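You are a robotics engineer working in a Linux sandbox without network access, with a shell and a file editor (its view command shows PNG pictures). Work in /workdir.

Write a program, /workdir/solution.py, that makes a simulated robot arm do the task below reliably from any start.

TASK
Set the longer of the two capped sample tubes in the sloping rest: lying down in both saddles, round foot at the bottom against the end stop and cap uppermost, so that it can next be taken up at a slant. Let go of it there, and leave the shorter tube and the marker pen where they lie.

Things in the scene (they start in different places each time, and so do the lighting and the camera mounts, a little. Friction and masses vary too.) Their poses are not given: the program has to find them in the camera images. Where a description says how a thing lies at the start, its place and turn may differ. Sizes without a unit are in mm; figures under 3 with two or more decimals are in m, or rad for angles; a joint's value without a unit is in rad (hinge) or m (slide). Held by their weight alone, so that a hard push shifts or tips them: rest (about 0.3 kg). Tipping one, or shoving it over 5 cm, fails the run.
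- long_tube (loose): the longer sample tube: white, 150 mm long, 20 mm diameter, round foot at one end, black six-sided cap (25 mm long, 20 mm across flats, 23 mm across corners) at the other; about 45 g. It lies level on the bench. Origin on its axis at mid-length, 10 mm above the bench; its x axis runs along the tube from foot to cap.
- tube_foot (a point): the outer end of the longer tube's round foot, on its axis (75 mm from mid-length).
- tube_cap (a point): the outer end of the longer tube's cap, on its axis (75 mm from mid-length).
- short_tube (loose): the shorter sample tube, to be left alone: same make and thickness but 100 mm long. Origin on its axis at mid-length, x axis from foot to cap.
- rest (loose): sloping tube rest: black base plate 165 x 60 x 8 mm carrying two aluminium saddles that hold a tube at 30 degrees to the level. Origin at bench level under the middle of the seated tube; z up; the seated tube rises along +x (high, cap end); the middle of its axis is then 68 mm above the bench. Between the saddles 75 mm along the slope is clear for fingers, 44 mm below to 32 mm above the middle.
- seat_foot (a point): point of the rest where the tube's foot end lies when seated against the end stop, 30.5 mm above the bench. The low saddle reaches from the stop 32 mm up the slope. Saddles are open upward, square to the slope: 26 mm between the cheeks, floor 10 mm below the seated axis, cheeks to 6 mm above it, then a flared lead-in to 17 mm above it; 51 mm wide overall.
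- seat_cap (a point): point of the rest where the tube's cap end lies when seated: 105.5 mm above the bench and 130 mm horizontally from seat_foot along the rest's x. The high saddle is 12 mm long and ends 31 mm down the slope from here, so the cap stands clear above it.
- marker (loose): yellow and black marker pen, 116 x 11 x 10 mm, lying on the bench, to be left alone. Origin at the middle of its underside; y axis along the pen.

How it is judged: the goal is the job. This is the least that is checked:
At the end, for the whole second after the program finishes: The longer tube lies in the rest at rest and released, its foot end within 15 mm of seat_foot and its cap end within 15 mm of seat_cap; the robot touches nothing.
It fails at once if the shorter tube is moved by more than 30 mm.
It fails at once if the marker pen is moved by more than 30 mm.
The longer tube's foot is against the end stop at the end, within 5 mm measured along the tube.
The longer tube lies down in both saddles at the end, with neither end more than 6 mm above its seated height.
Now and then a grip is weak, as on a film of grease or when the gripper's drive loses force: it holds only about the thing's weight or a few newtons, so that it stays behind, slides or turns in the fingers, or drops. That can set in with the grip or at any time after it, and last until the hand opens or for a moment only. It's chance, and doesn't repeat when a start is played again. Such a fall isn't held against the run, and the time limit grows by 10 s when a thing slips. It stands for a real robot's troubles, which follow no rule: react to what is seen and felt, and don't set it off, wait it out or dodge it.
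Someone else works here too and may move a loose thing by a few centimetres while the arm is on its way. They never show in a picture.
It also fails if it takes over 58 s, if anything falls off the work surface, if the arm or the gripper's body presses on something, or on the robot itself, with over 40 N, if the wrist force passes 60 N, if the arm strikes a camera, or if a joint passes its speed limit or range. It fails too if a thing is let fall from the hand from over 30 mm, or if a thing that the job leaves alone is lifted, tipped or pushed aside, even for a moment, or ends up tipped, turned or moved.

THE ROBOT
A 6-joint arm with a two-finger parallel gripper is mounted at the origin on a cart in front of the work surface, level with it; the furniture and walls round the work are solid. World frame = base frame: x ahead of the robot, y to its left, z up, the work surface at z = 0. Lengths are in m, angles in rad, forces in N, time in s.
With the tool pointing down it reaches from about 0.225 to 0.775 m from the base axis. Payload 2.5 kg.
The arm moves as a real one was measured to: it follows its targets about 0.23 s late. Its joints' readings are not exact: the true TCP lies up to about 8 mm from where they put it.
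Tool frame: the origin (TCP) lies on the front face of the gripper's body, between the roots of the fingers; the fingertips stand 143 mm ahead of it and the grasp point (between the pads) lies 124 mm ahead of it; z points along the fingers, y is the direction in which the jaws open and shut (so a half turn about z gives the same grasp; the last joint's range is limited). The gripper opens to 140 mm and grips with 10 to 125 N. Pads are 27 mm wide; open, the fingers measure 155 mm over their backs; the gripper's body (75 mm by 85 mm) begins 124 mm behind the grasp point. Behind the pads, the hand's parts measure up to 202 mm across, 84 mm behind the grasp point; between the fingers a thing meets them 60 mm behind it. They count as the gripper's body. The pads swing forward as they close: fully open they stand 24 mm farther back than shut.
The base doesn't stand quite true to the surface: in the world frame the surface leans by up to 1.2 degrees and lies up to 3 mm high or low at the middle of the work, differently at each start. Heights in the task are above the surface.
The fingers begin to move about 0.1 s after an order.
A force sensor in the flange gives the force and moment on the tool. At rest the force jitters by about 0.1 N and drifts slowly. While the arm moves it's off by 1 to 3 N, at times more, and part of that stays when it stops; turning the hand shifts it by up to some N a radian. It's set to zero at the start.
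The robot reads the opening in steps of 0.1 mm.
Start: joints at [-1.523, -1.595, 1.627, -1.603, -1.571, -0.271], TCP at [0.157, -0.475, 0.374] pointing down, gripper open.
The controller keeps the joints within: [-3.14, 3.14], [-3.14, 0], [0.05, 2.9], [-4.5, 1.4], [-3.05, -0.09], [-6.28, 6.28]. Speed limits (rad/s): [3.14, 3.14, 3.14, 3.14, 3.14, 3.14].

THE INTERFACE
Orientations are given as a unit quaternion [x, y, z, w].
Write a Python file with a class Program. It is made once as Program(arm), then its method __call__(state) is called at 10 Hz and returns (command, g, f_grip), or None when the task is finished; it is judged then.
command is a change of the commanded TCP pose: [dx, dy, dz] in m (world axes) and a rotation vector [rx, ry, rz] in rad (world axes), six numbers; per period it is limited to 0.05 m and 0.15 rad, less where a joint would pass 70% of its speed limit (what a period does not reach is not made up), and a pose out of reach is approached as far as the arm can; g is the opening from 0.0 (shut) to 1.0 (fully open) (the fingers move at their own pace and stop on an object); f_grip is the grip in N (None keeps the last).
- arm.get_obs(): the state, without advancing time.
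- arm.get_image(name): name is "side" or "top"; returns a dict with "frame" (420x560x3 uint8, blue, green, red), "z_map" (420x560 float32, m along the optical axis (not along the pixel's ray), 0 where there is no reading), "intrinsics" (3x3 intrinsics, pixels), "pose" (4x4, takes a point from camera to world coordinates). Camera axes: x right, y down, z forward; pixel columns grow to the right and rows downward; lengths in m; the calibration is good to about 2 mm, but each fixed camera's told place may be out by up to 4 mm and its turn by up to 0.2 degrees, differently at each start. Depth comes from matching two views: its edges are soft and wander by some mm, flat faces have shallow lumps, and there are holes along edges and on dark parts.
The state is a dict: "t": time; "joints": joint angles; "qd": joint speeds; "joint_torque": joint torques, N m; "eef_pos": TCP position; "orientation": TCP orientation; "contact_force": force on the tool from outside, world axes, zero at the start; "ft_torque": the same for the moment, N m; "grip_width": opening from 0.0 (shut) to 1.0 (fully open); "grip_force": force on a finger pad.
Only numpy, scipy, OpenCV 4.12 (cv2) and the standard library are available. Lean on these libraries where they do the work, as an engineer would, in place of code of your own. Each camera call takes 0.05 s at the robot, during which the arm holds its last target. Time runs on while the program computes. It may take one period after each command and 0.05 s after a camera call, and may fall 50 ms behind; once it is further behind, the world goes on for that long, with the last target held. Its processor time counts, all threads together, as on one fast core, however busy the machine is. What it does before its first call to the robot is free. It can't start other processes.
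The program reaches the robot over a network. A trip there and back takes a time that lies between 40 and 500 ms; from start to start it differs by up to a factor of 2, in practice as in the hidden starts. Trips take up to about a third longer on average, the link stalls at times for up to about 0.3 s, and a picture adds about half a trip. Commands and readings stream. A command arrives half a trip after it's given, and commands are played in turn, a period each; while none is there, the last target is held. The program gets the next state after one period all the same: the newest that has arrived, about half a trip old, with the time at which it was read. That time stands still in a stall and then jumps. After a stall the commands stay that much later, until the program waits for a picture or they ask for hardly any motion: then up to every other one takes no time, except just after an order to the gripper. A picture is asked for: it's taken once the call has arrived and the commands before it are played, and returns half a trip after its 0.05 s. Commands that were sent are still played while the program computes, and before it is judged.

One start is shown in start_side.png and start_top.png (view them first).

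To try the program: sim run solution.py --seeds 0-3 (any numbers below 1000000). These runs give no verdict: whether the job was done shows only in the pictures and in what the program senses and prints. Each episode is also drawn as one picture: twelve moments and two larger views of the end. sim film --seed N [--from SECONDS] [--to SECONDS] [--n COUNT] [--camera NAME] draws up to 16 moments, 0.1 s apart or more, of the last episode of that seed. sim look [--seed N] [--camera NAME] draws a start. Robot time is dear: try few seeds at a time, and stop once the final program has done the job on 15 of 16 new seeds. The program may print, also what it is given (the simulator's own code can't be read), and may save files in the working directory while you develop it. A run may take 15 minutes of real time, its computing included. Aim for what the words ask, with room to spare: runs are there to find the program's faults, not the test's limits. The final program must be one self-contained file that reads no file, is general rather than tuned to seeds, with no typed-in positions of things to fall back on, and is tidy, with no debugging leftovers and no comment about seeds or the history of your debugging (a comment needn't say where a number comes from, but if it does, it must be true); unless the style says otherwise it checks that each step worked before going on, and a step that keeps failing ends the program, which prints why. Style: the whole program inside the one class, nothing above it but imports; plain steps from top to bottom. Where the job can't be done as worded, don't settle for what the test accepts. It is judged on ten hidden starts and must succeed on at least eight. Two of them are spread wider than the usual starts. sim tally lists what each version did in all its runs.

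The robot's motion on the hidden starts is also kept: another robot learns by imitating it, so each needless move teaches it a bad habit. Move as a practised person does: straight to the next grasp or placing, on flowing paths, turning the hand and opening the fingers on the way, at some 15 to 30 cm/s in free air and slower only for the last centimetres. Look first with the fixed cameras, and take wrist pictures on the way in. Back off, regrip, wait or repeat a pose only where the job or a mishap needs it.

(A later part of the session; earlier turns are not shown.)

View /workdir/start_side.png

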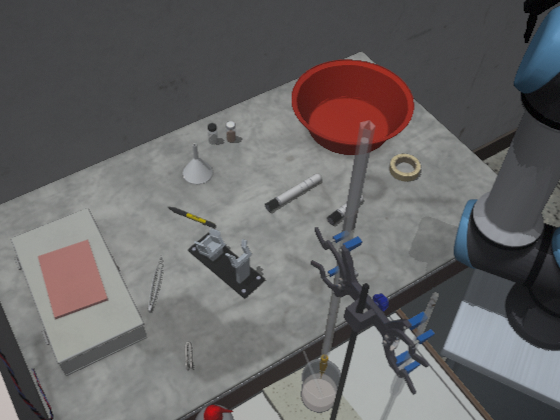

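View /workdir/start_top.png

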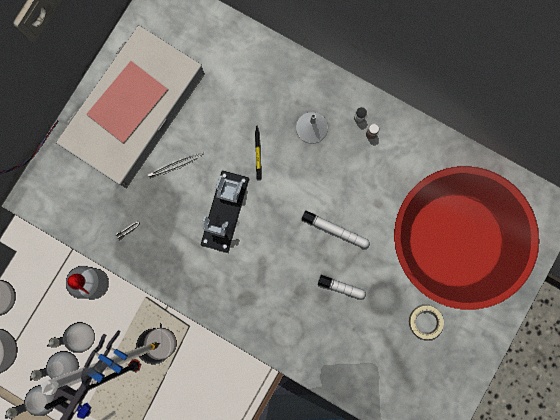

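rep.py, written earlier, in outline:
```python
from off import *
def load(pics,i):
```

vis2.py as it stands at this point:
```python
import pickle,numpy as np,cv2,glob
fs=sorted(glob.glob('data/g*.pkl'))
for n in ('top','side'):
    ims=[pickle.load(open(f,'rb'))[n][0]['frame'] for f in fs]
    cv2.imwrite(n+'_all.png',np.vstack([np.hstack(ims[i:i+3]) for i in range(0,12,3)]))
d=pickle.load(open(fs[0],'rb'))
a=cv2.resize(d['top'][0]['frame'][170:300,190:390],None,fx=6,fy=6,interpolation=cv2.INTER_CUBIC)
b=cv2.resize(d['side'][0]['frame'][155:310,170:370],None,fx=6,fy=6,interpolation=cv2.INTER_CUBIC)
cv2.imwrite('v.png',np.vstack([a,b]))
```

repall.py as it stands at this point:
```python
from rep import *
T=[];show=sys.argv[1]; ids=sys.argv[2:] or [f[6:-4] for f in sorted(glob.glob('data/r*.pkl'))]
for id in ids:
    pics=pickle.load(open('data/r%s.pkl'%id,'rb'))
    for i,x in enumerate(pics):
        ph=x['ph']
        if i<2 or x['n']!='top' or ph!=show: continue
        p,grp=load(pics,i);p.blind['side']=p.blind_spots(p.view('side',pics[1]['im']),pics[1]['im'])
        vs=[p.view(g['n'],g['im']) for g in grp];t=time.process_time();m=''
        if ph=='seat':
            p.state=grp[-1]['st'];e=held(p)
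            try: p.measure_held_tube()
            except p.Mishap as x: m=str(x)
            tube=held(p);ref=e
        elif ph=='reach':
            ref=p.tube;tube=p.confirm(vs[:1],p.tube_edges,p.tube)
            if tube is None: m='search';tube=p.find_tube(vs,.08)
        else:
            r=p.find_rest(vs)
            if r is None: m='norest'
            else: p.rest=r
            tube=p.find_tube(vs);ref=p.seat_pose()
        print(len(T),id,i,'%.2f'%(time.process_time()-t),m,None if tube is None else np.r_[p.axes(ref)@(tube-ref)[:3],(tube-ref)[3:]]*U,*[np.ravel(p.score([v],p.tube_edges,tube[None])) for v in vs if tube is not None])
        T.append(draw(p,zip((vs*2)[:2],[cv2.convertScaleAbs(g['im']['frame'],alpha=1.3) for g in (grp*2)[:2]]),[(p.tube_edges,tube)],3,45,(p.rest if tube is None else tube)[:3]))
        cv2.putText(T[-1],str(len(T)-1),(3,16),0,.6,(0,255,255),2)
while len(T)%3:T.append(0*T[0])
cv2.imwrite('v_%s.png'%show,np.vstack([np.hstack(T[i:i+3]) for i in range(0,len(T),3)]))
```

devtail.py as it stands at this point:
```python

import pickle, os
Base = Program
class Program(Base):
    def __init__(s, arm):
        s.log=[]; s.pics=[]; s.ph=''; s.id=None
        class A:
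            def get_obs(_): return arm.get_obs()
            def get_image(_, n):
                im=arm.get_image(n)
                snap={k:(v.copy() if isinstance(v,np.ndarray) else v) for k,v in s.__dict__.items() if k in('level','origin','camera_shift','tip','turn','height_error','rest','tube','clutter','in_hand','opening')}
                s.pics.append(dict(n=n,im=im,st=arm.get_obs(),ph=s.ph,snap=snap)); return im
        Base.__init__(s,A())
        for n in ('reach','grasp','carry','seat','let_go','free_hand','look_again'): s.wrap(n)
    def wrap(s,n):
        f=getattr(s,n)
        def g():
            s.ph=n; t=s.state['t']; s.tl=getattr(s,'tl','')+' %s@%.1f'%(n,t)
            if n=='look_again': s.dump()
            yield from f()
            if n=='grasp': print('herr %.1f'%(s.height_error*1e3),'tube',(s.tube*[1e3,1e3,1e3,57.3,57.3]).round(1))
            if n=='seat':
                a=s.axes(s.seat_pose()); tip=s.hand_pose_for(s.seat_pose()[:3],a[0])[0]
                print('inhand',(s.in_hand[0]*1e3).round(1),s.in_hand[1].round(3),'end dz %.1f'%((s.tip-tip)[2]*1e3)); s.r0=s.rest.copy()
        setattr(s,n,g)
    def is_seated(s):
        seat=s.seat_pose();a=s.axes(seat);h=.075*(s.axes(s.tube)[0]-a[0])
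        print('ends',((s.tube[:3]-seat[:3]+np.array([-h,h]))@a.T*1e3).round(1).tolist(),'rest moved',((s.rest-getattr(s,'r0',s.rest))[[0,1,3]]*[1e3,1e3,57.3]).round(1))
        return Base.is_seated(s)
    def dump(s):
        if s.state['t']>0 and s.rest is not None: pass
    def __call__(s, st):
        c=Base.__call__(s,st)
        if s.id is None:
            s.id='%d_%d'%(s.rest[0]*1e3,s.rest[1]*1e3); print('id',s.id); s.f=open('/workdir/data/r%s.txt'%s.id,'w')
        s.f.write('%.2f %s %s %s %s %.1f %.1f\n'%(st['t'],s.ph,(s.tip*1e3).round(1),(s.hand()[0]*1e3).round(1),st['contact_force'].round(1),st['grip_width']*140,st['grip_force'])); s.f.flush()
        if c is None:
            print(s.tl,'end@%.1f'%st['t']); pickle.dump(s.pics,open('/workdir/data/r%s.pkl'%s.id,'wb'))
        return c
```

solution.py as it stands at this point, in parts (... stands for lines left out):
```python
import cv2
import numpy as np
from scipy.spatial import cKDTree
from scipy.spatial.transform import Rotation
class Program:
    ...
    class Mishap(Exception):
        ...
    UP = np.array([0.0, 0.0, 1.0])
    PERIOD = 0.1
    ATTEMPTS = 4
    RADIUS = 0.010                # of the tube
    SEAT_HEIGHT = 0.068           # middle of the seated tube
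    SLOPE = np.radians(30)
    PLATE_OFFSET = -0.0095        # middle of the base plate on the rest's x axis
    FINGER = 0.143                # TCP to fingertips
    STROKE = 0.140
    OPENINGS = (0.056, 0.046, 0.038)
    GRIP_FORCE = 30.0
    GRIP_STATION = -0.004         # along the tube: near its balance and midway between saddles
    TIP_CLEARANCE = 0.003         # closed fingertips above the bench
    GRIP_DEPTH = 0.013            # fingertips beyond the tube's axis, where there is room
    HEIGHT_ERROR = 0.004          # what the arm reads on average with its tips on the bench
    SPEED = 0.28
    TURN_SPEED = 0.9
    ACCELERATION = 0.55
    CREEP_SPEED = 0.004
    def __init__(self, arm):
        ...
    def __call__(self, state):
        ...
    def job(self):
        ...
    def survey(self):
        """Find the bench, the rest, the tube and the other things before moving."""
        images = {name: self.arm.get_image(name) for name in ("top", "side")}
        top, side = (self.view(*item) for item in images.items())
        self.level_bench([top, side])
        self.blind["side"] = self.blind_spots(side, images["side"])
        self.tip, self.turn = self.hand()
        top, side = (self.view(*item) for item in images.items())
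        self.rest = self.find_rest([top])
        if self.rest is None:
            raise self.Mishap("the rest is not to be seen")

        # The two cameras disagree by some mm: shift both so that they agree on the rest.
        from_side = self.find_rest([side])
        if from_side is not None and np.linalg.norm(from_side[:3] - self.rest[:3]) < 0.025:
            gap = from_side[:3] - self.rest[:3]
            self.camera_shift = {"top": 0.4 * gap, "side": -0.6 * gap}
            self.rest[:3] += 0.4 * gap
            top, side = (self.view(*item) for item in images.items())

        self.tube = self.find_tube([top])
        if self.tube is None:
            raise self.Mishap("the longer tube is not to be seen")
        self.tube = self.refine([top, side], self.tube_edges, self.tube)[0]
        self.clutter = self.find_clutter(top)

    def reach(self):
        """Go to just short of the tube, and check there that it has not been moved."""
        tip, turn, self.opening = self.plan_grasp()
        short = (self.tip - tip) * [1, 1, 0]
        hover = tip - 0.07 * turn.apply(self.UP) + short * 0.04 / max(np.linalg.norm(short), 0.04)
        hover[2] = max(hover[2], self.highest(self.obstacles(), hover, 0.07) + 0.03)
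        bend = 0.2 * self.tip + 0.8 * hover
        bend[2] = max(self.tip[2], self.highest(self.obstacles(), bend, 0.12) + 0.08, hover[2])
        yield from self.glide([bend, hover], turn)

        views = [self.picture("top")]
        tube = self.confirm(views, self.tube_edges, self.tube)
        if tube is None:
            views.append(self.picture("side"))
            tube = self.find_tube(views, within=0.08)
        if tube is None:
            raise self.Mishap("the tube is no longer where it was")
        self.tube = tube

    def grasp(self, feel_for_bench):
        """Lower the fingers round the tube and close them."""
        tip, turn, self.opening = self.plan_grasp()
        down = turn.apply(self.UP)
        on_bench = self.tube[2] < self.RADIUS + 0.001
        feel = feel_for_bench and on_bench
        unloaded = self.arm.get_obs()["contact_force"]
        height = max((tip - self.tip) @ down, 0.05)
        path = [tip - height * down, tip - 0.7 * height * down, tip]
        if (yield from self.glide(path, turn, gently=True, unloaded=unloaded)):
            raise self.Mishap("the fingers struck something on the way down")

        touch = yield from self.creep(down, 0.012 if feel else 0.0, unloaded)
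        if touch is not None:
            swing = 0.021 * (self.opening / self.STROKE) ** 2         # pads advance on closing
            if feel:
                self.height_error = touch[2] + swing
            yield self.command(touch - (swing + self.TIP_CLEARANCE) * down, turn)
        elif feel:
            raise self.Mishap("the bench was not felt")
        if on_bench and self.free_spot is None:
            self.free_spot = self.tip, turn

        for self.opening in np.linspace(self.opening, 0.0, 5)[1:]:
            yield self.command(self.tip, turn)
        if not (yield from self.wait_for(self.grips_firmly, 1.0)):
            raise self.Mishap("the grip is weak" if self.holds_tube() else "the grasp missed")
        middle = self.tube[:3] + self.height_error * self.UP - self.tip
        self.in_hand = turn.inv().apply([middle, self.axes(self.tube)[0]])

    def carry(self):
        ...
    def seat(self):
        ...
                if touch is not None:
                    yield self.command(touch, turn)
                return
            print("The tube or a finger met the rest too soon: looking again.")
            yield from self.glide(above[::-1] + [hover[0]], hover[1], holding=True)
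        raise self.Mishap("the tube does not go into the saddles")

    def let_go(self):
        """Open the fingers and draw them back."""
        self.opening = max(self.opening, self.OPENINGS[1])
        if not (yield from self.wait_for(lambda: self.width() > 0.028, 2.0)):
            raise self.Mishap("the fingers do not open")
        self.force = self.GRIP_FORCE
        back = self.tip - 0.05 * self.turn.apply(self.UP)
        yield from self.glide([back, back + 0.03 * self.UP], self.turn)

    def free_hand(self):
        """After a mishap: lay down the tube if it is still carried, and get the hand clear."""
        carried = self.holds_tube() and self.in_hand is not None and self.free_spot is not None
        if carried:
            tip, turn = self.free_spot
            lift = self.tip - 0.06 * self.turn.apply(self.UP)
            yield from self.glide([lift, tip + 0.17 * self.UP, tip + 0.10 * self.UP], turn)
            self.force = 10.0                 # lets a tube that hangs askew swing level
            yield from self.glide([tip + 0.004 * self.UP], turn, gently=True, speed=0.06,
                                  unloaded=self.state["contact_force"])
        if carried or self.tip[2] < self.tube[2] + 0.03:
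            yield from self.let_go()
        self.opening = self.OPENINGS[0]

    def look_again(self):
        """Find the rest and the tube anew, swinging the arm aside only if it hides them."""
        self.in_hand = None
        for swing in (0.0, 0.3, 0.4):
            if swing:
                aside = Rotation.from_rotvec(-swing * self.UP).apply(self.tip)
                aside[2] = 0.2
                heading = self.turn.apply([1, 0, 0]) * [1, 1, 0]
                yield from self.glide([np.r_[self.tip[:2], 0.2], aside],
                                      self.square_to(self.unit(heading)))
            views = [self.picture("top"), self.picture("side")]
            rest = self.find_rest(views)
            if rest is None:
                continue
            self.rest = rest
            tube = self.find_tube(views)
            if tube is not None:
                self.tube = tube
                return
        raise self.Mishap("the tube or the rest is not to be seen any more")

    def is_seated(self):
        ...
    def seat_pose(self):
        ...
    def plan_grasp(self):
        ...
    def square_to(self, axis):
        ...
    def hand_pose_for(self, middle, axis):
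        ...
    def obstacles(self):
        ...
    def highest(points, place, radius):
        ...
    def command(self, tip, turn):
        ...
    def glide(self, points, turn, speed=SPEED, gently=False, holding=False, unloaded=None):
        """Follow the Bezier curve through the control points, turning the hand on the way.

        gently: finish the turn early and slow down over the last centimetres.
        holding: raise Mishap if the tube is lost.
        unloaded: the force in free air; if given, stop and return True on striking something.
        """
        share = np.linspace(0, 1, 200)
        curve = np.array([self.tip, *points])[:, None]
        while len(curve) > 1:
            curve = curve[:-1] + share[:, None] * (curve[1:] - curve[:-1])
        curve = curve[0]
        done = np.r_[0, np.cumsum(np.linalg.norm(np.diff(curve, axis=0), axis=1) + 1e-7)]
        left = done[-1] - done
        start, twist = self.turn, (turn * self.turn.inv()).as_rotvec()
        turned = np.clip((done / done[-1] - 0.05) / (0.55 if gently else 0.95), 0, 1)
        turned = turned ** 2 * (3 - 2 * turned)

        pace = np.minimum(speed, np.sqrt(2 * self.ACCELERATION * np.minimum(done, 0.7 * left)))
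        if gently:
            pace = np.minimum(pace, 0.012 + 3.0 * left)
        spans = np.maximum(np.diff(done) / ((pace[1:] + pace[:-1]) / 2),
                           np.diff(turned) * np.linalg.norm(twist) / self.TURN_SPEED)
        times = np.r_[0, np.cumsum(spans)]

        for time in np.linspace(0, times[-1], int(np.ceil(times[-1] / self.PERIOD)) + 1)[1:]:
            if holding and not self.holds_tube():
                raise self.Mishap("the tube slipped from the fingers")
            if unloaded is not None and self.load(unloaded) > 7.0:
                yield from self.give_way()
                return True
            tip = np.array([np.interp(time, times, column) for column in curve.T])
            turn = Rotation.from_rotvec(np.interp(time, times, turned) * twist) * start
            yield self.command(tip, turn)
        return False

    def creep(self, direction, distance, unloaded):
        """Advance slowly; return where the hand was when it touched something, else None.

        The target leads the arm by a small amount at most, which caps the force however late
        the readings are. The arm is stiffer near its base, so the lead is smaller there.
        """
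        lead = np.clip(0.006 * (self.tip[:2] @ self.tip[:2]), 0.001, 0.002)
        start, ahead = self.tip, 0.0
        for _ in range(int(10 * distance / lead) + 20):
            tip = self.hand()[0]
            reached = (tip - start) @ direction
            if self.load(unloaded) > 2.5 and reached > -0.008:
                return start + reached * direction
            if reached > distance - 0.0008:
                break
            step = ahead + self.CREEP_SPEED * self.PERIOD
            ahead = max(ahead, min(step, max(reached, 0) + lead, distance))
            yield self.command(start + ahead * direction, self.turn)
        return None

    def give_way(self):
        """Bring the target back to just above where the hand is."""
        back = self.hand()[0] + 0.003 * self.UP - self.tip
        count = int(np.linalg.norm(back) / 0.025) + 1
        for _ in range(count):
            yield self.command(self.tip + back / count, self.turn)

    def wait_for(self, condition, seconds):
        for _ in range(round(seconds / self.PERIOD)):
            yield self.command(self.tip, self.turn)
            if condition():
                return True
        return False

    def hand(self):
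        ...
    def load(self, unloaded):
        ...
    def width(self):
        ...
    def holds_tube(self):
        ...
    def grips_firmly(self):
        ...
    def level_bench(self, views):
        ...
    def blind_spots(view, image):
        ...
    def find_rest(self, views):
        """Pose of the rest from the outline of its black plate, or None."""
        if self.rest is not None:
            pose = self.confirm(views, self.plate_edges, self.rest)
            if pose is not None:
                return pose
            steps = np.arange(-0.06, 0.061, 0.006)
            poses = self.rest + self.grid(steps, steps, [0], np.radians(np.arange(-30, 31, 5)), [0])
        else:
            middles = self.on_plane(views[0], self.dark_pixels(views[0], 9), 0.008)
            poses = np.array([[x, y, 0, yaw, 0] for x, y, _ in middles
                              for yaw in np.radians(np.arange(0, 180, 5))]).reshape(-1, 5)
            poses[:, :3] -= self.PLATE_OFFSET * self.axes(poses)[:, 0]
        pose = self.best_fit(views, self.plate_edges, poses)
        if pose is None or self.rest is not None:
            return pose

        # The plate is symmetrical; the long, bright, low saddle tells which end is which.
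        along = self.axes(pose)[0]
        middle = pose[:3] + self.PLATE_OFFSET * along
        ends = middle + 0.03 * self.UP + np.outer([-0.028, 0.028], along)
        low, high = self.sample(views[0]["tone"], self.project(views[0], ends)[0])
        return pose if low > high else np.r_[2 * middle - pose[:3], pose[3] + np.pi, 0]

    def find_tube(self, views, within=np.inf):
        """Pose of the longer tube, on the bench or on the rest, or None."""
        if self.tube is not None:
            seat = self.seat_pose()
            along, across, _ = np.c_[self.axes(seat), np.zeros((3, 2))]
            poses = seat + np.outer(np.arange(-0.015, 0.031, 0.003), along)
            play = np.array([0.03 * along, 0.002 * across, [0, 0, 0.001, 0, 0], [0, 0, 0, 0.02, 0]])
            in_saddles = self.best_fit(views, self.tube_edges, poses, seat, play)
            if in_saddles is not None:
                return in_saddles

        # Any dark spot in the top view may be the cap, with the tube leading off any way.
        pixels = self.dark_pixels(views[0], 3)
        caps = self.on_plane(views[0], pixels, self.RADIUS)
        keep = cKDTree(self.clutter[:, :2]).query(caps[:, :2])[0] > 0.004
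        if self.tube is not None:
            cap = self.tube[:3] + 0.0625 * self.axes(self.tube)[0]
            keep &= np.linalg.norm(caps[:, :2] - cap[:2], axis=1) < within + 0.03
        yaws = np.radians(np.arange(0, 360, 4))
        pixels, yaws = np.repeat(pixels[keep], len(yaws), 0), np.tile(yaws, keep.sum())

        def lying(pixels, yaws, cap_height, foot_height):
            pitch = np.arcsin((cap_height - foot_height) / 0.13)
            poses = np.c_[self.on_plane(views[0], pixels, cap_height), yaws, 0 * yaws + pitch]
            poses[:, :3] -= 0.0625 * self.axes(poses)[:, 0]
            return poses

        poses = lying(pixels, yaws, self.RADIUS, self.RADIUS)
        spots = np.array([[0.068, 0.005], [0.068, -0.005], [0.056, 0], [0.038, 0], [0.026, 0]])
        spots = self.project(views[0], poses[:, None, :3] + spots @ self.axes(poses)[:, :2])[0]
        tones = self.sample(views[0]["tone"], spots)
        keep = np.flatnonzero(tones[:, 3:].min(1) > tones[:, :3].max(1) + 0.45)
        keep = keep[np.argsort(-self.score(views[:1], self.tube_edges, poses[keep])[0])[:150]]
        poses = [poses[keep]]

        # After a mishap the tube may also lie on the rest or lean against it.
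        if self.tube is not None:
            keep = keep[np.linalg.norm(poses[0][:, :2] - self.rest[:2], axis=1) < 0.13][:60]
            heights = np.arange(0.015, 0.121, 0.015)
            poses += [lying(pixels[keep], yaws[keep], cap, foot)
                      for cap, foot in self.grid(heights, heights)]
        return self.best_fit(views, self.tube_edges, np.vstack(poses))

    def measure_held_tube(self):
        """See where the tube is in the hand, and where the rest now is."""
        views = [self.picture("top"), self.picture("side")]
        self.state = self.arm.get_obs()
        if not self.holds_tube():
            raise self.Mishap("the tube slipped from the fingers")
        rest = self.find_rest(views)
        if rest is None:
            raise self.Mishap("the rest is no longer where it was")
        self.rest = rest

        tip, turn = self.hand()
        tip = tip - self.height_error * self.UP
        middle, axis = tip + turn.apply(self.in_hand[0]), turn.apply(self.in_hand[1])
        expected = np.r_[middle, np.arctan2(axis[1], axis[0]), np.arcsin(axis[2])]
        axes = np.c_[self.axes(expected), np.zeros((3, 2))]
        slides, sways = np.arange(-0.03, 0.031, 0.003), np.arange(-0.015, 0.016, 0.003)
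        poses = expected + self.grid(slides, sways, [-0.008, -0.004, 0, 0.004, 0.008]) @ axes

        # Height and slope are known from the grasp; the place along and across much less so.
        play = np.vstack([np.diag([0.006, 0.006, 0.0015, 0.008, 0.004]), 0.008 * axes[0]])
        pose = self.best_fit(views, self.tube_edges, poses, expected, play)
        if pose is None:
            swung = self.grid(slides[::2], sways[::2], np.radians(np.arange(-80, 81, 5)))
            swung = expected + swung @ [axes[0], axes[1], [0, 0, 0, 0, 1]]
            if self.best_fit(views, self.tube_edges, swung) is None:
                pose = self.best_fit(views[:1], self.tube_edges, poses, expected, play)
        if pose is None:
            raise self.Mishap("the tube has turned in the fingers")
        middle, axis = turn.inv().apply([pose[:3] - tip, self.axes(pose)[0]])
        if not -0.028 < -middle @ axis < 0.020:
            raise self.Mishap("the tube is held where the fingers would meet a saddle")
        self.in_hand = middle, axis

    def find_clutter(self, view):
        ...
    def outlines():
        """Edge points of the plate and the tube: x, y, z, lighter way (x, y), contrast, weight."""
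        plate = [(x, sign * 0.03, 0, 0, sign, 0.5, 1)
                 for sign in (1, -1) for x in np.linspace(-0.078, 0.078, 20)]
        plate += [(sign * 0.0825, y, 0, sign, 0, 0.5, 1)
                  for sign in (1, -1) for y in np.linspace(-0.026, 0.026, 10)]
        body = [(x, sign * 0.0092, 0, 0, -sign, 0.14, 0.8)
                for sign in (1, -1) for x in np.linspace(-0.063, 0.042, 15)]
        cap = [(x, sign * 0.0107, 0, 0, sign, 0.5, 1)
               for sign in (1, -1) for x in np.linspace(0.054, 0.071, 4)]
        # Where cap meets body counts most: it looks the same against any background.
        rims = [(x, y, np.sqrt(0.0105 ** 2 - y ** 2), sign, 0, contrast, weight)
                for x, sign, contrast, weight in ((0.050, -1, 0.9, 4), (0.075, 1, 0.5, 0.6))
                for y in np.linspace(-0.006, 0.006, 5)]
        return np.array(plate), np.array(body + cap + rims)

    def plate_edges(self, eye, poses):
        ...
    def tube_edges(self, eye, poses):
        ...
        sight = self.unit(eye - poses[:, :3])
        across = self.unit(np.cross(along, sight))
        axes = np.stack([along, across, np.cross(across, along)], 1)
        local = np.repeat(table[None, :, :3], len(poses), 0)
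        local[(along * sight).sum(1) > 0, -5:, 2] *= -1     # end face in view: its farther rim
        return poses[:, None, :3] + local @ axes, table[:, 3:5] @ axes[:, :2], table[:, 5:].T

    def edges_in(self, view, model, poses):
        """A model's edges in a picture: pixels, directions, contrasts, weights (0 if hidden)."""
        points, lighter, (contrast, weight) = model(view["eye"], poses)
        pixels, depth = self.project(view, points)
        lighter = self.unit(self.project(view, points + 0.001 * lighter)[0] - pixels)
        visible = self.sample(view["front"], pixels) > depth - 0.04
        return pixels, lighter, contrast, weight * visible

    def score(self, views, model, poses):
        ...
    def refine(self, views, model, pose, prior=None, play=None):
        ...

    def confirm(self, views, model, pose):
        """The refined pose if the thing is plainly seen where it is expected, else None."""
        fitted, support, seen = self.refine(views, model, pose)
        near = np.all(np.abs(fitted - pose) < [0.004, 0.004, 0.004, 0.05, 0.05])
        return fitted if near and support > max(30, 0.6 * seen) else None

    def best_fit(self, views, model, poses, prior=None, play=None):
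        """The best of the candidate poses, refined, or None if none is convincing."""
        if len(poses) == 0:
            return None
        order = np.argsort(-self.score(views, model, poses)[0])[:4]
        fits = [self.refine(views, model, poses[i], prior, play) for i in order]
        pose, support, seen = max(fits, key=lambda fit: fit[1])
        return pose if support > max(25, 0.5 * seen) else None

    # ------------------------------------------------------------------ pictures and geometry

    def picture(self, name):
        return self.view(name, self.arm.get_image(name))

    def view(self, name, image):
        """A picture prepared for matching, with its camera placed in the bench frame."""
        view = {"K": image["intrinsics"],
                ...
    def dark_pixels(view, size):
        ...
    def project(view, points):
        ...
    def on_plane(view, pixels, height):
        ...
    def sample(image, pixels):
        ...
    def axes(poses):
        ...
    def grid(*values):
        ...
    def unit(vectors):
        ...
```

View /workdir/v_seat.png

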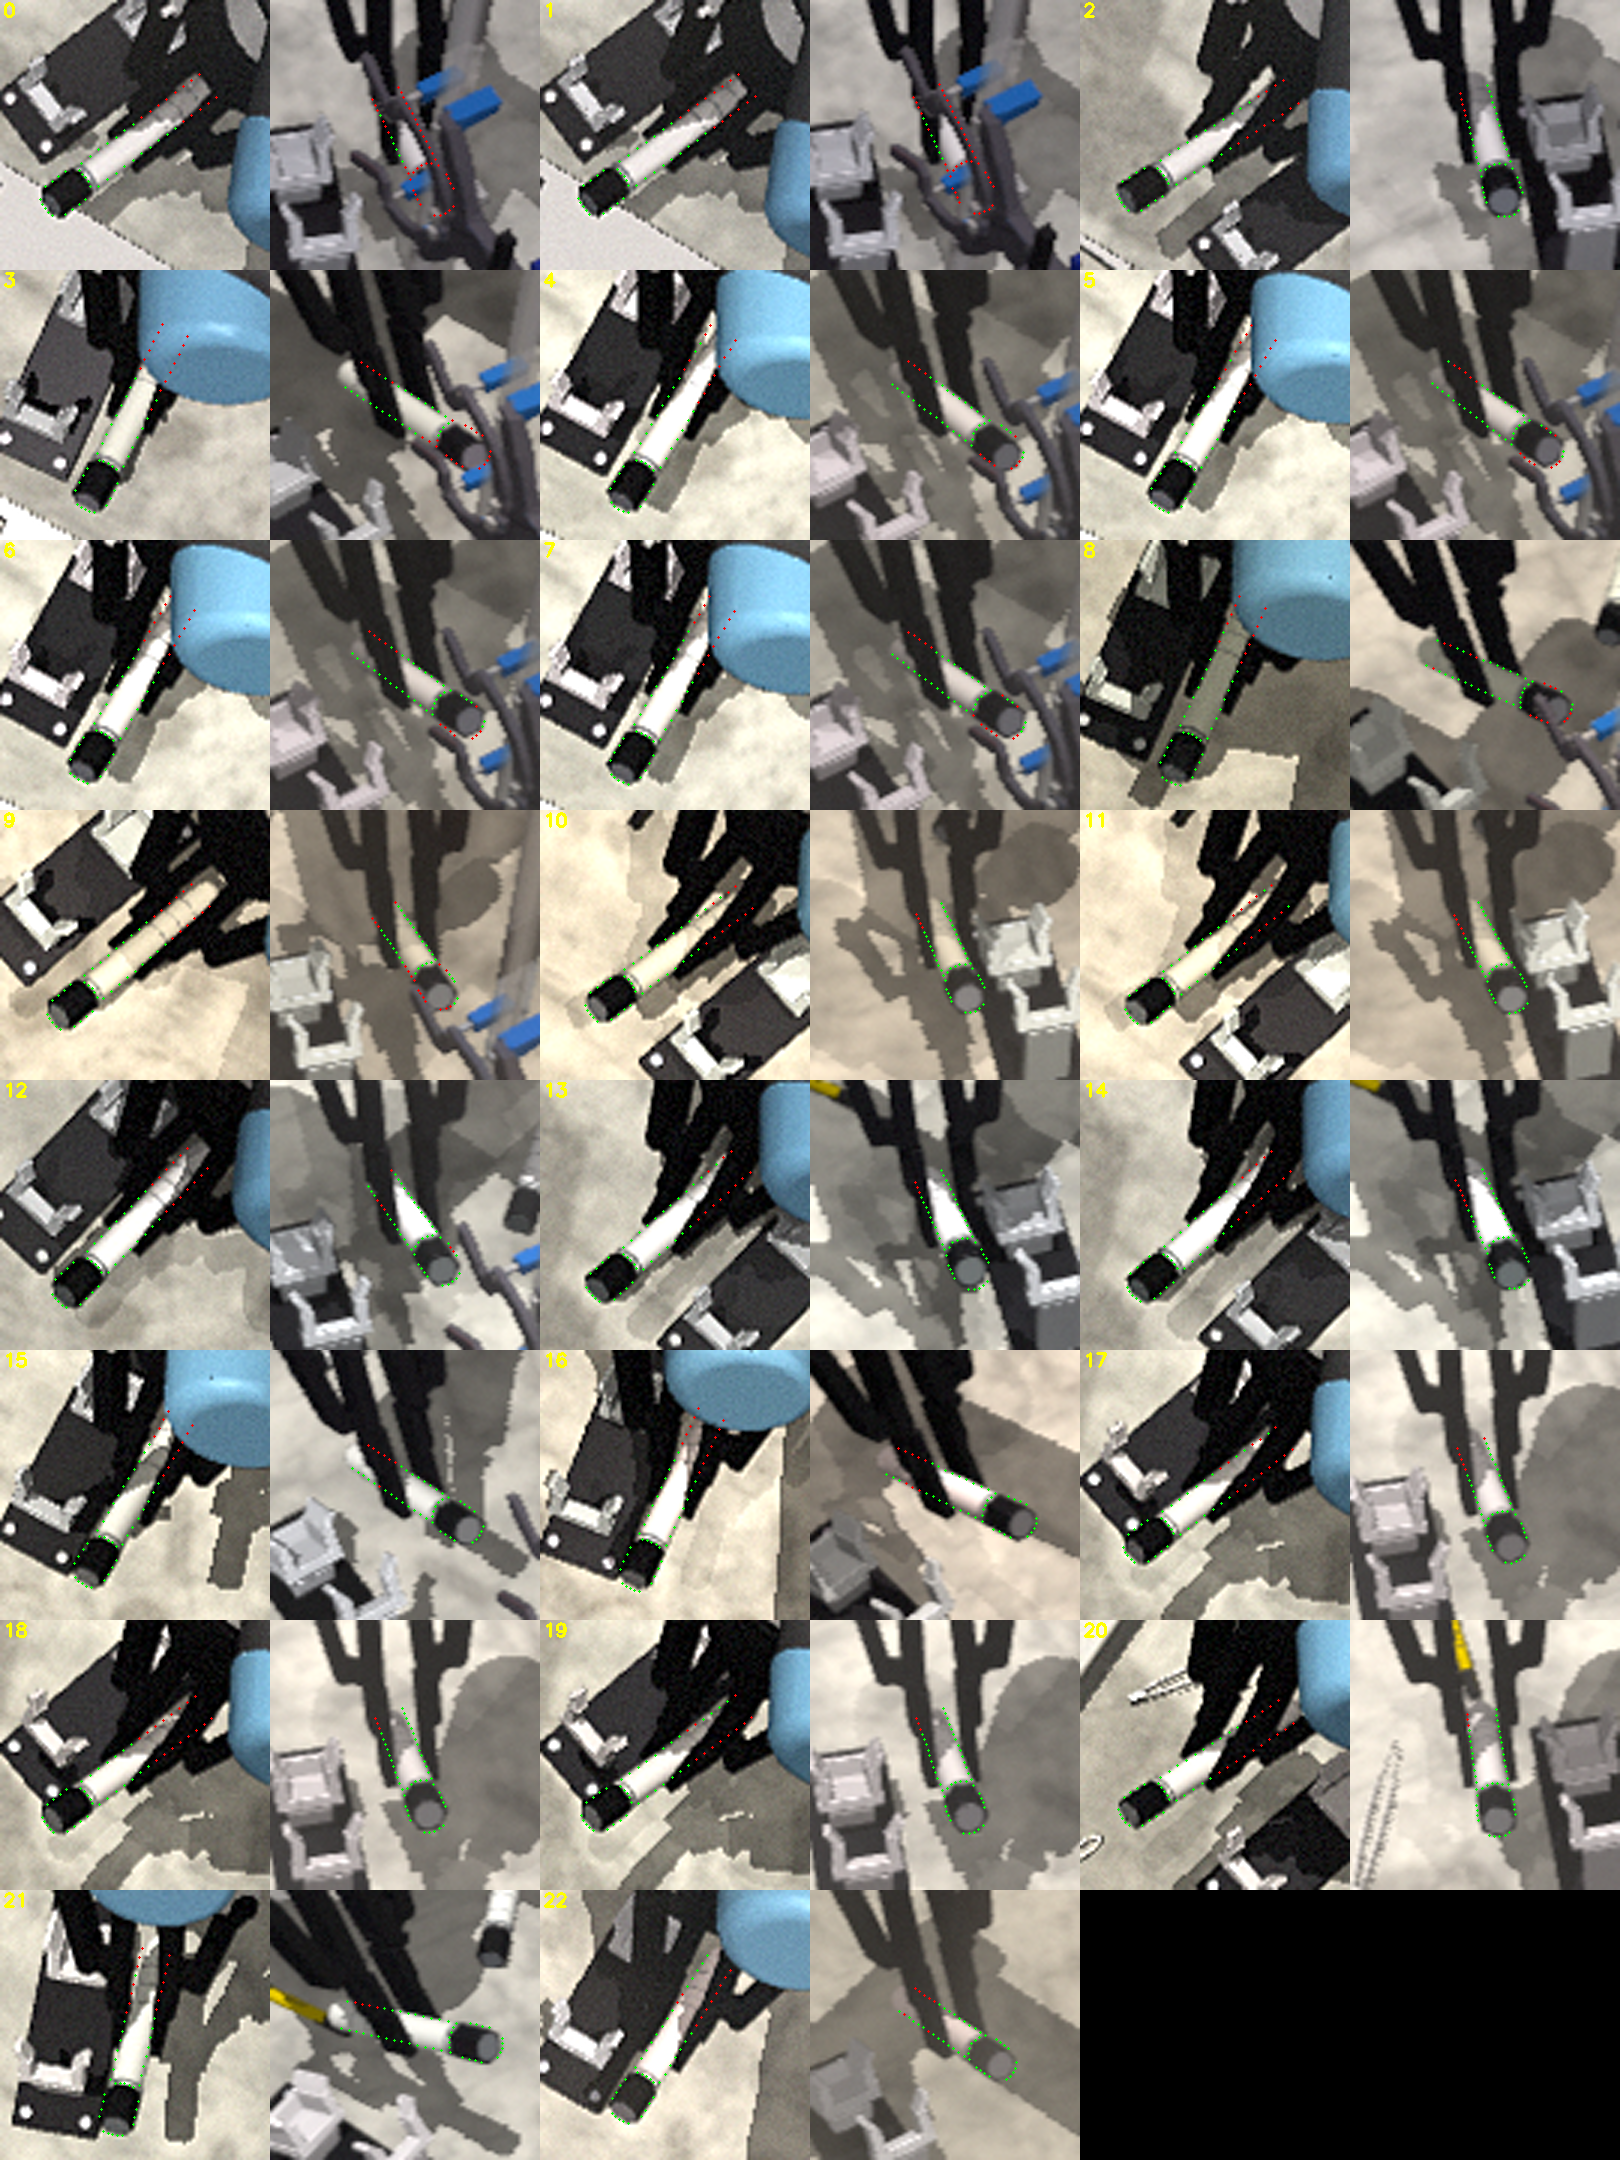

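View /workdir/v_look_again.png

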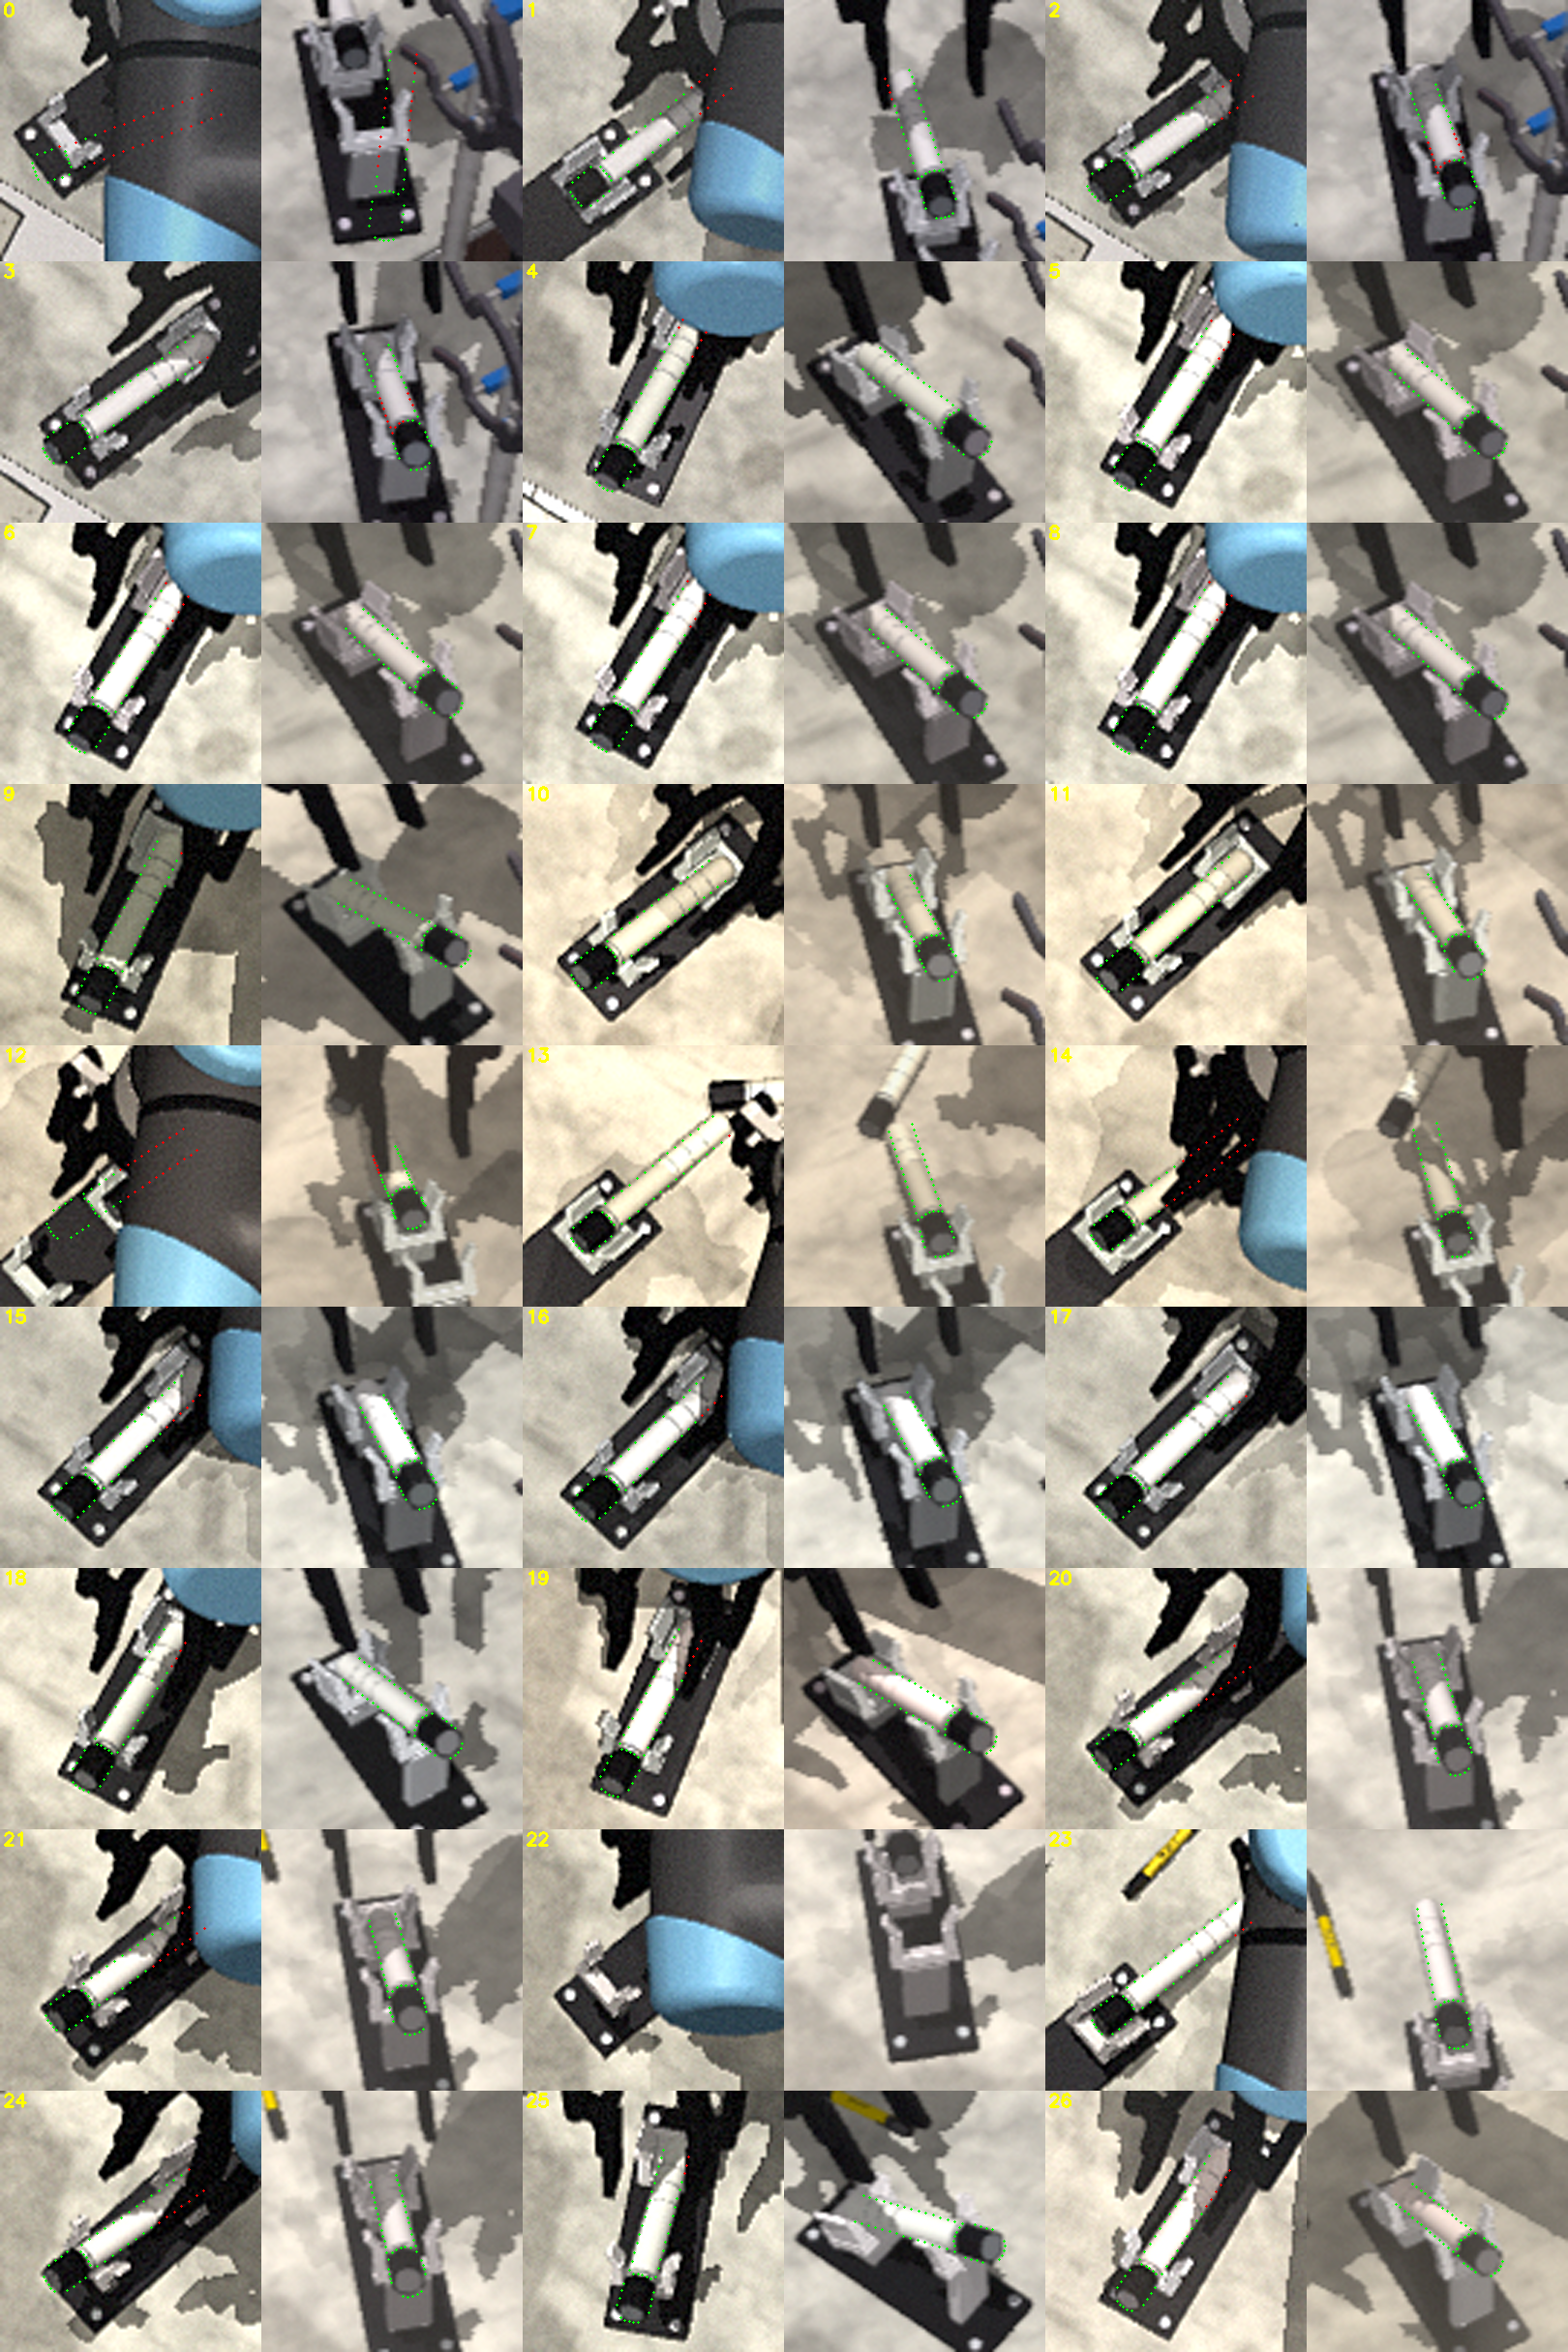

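```bash
cd /workdir; python3 - <<'E'
s=open('solution.py').read()
def sub(a,b,new):
    global s
    i=s.index(a); j=s.index(b,i); s=s[:i]+new+s[j:]
def rep(a,b):
    global s
    assert a in s,a
    s=s.replace(a,b)
sub("        for self.opening in","        middle = self.tube[:3] + self.height_error",'''        wide = self.opening
        for _ in range(3):
            for opening in np.linspace(wide, 0.0, 4)[1:]:
                self.opening = opening
                yield self.command(self.tip, turn)
            if (yield from self.wait_for(self.grips_firmly, 1.0)):
                break
            if not self.holds_tube():
                raise self.Mishap("the grasp missed")
            print("The grip is weak: gripping again.")
            yield from self.open_fingers(wide)
        else:
            raise self.Mishap("the grip stays weak")
''')
sub("    def let_go","    def free_hand",'''    def let_go(self):
        """Open the fingers and draw them back."""
        self.force = self.GRIP_FORCE
        yield from self.open_fingers(self.opening or self.OPENINGS[1])
        back = self.tip - 0.04 * self.turn.apply(self.UP)
        yield from self.glide([back, back + 0.03 * self.UP], self.turn)

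''')
rep("""    def wait_for(self""",'''    def open_fingers(self, opening):
        self.opening = opening
        if not (yield from self.wait_for(lambda: self.width() > 0.028, 2.0)):
            raise self.Mishap("the fingers do not open")

    def wait_for(self''')
rep("""        if carried or self.tip[2] < self.tube[2] + 0.03:
            yield from self.let_go()
        self.opening = self.OPENINGS[0]
""","""        below = max(self.highest(self.obstacles(), self.tip, 0.04), self.tube[2])
        if carried or self.tip[2] < below + 0.03:
            yield from self.let_go()
        else:
            self.opening = self.OPENINGS[0]
            yield self.command(self.tip, self.turn)
""")
rep("for swing in (0.0, 0.3, 0.4):","for swing, agreement in ((0.0, 0.75), (0.3, 0.7), (0.3, 0.55)):")
rep("""            views = [self.picture("top"), self.picture("side")]
            rest = self.find_rest(views)
            if rest is None:
                continue""","""            views = self.look()
            rest = self.find_rest(views)
            if rest is None:
                continue""")
rep("tube = self.find_tube(views)\n","tube = self.find_tube(views, agreement)\n")
rep("self.find_tube(views, within=0.08)","self.find_tube(views, 0.7, within=0.11)")
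rep("self.find_tube([top])","self.find_tube([top], 0.7)")
rep("""        views = [self.picture("top"), self.picture("side")]
        self.state = self.arm.get_obs()
""","""        views = self.look()
""")
rep("""    def picture(self, name):""",'''    def look(self):
        """Both cameras' views. If the arm has stopped short of its target, go on from there."""
        views = [self.picture("top"), self.picture("side")]
        self.state = self.arm.get_obs()
        still = np.abs(self.state["qd"]).max() < 0.01
        if still and np.linalg.norm(self.hand()[0] - self.tip) > 0.002:
            self.tip, self.turn = self.hand()
        return views

    def picture(self, name):''')
sub("    def find_tube","    def measure_held_tube",'''    def find_tube(self, views, agreement, within=np.inf):
        """Pose of the longer tube: in the saddles, on the bench or leaning on the rest; or None."""
        seen_before = self.tube is not None
        if seen_before:
            seat = self.seat_pose()
            along, across, _ = np.c_[self.axes(seat), np.zeros((3, 2))]
            poses = seat + np.outer(np.arange(-0.015, 0.031, 0.003), along)
            play = np.array([0.03 * along, 0.002 * across, [0, 0, 0.001, 0, 0], [0, 0, 0, 0.02, 0]])
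            in_saddles = self.best_fit(views, self.tube_edges, poses, 0.6, seat, play)
            if in_saddles is not None:
                return in_saddles

        # Any dark spot in the top view may be the cap, with a light body leading off any way.
        top = views[0]
        pixels = self.dark_pixels(top, 3)
        pixels = pixels[self.may_be_cap(self.on_plane(top, pixels, self.RADIUS), within)]
        yaws = np.radians(np.arange(0, 360, 4))
        pixels, yaws = np.repeat(pixels, len(yaws), 0), np.tile(yaws, len(pixels))
        level = self.tube_under(top, pixels, yaws, self.RADIUS, self.RADIUS)
        spots = np.array([[0.068, 0.005], [0.068, -0.005], [0.056, 0], [0.038, 0], [0.026, 0]])
        spots = level[:, None, :3] + spots @ self.axes(level)[:, :2]
        tones = self.sample(top["tone"], self.project(top, spots)[0])
        likely = np.flatnonzero(tones[:, 3:].min(1) > tones[:, :3].max(1) + 0.45)
        likely = likely[np.argsort(-self.score([top], self.tube_edges, level[likely])[0])[:150]]
        poses = [level[likely]]

        # It may also lean on the rest, or lie near its last place with its cap hidden from above.
        if seen_before:
            near = likely[np.linalg.norm(level[likely, :2] - self.rest[:2], axis=1) < 0.17][:40]
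            heights = np.arange(0.015, 0.121, 0.015)
            poses += [self.tube_under(top, pixels[near], yaws[near], cap, foot)
                      for cap, foot in self.grid(heights, heights)]
            steps = np.arange(-0.03, 0.031, 0.005)
            turns = np.radians(np.arange(-15, 16, 5))
            poses.append(self.tube + self.grid(steps, steps, [0], turns, [0]))

        pose = self.best_fit(views, self.tube_edges, np.vstack(poses), agreement)
        if pose is None or self.score([top], self.foot_edges, pose[None])[0][0] < -2:
            return None                       # without its last third it is the shorter tube
        return pose

    def may_be_cap(self, places, within):
        """Which places are clear of the other things, and near enough to the cap's last place."""
        if self.tube is None:
            return np.ones(len(places), bool)
        cap = self.tube[:3] + 0.0625 * self.axes(self.tube)[0]
        return ((cKDTree(self.clutter[:, :2]).query(places[:, :2])[0] > 0.004)
                & (np.linalg.norm(places[:, :2] - cap[:2], axis=1) < within))

    def tube_under(self, view, pixels, yaws, cap_height, foot_height):
        """Poses of the tube with its cap seen at these pixels and its ends at these heights."""
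        pitch = np.full(len(yaws), np.arcsin((cap_height - foot_height) / 0.13))
        poses = np.c_[self.on_plane(view, pixels, cap_height), yaws, pitch]
        poses[:, :3] -= 0.0625 * self.axes(poses)[:, 0]
        return poses

''')
rep("""    def edges_in(self""",'''    def foot_edges(self, eye, poses):
        points, lighter, (contrast, weight) = self.tube_edges(eye, poses)
        return points, lighter, (contrast, weight * (self.tube_outline[:, 0] < -0.03))

    def edges_in(self''')
rep("self.best_fit(views, self.plate_edges, poses)","self.best_fit(views, self.plate_edges, poses, 0.5)")
rep("poses, expected, play)","poses, 0.5, expected, play)")
rep("self.tube_edges, swung)","self.tube_edges, swung, 0.6)")
rep("def best_fit(self, views, model, poses, prior=None, play=None):","def best_fit(self, views, model, poses, agreement, prior=None, play=None):")
rep('"""The best of the candidate poses, refined, or None if none is convincing."""','"""The best candidate pose, refined, or None if its score falls short of this share."""')
rep("max(25, 0.5 * seen)","max(25, agreement * seen)")
rep("(0.050, -1, 0.9, 4)","(0.049, -1, 0.9, 4)")
rep("if self.load(unloaded) > 2.5 and reached > -0.008:","if (unloaded - self.state[\"contact_force\"]) @ direction > 3.5 and reached > -0.008:")
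rep("self.load(unloaded) > 7.0","np.linalg.norm(self.state[\"contact_force\"] - unloaded) > 8")
sub("    def load(","    def width","")
open('solution.py','w').write(s)
E
sed -i 's/p.find_tube(vs,.08)/p.find_tube(vs,.7,.11)/; s/p.find_tube(vs);/p.find_tube(vs,.75);/' repall.py
sed -i 's/def g():/def g(**k):/; s/yield from f()/yield from f(**k)/' devtail.py
export OMP_NUM_THREADS=1; python3 repall.py look_again;  python3 repall.py reach | grep search
cat > marg.py <<'E'
from rep import *
D=[pickle.load(open(f,'rb')) for f in sorted(glob.glob('data/g*.pkl'))]
for d in D:
    p=Program(Arm(d));p.state=d['st'];p.survey();top=p.picture('top');long=p.tube.copy()
    a=p.score([top],p.tube_edges,long[None])[0],p.score([top],p.foot_edges,long[None])[0]
    p.tube=None;p.may_be_cap=lambda pl,w:np.linalg.norm(pl[:,:2]-(long[:3]+.0625*p.axes(long)[0])[:2],axis=1)>.03
    bf=p.best_fit;r=[];p.best_fit=lambda v,m,x,a:r.append(bf(v,m,x,0)) or r[0];o=p.find_tube([top],.7)
    print(*a,'runner-up',p.score([top],p.tube_edges,r[0][None])[0],p.score([top],p.foot_edges,r[0][None])[0],o)
E
python3 marg.py
```

```text
0 444_197 5 0.27  None
1 444_197 9 0.45  [-114.    -1.2   22.     2.9  -16.5] [44.3 47.8] [46.9 51.8]
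2 444_197 14 0.07  [-1.4  0.1  0.3 -0.3  0. ] [43.9 47.8] [26.7 34.2]
3 444_197 19 0.07  [-1.  -0.9  0.2  0.1  0. ] [49.8 53.4] [30.1 35. ]
4 465_217 6 0.08  [-1.3 -0.2  0.1 -1.2  0. ] [48.2 50.2] [50.5 55. ]
5 481_204 5 0.06  [-0.9  0.5  0.2 -0.6  0. ] [51. 51.] [50.9 55. ]
6 481_204 10 0.06  [-1.9  0.5  0.3 -0.4  0. ] [50.2 50.2] [51.6 55. ]
7 481_204 15 0.07  [-1.2  1.   0.3 -0.7  0. ] [50.2 50.2] [51.5 55. ]
8 481_204 20 0.07  [-1.2  1.2  0.4 -0.2  0. ] [50.6 51. ] [51.6 55. ]
9 500_164 5 0.07  [-1.2  0.   0.  -0.6  0. ] [48.8 53.4] [37.6 55. ]
10 501_114 6 0.07  [-0.4 -1.2  0.3 -0.8  0. ] [53. 55.] [41.4 55. ]
11 501_114 11 0.07  [-0.2 -0.4  0.5  0.5  0. ] [55. 55.] [44.9 55. ]
12 501_114 16 0.42  None
13 501_114 18 0.44  [-114.     0.5   24.    -1.4  -16.6] [54.2 54.2] [40.5 55. ]
14 501_114 21 0.51  [-115.     1.8   23.8   -3.   -16.9] [37.4 39. ] [37.8 55. ]
15 523_170 5 0.07  [0.2 0.2 0.4 0.1 0. ] [49.2 50.2] [47.7 55. ]
16 523_170 10 0.07  [-0.6 -0.6  0.3 -0.   0. ] [51.  51.8] [46.3 55. ]
17 523_170 15 0.07  [-1.2 -0.7  0.3  0.4  0. ] [52.6 52.6] [46.4 55. ]
18 528_190 6 0.06  [0.5 0.3 0.1 0.2 0. ] [51.8 51.8] [45.5 55. ]
19 534_235 5 0.08  [ 0.1 -0.   0.2 -0.7  0. ] [51. 51.] [51.7 55. ]
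20 566_232 6 0.07  [-1.7  0.6  0.5  0.2  0. ] [47.8 47.8] [46.4 55. ]
21 566_232 11 0.07  [-1.2  0.5  0.4  0.1  0. ] [45.4 47. ] [39.9 55. ]
22 566_232 16 0.41  None
23 566_232 18 0.36  [-120.6    0.4   27.2    0.4  -16.3] [52.6 52.6] [44.5 55. ]
24 566_232 23 0.05  [-0.9 -1.4  0.3 -1.2  0. ] [45.6 48.6] [37.3 55. ]
25 578_223 5 0.06  [-0.4  0.4  0.3 -0.9  0. ] [47.5 51.8] [36.2 55. ]
26 586_163 5 0.08  [-0.5 -0.3  0.3  0.4  0. ] [39.1 50.2] [36.3 55. ]
1 444_197 7 0.40 search [ -66.8 -121.2   -3.4   57.1  -25.7] [49.2 55. ] [51.8 55. ]
4 465_217 2 0.40 search [22.9 10.8  0.  -0.2  0. ] [49.4 51. ] [53.4 55. ]
10 501_114 2 0.29 search [ 12.4 -11.    0.    0.3   0. ] [52.6 52.6] [51.4 52.6]
17 528_190 2 0.24 search [ -1.7 -18.2   0.   -0.9   0. ] [47. 47.] [47.8 47.8]
19 566_232 2 0.28 search [ 2.  18.9  0.   2.2 -0. ] [33.2 33.4] [39.4 53.4]
[55.] [8.] runner-up [43.9] [-1.5] [ 0.5 -0.1  0.   1.8  0. ]
[55.] [8.] runner-up [36.5] [-7.6] None
[55.] [8.] runner-up [37.2] [-6.3] None
[55.] [8.] runner-up [40.3] [-5.6] None
[55.] [8.] runner-up [38.8] [-6.6] None
Traceback (most recent call last):
  File "/workdir/marg.py", line 8, in <module>
    print(*a,'runner-up',p.score([top],p.tube_edges,r[0][None])[0],p.score([top],p.foot_edges,r[0][None])[0],o)
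                                                    ~~~~^^^^^^
TypeError: 'NoneType' object is not subscriptable
```

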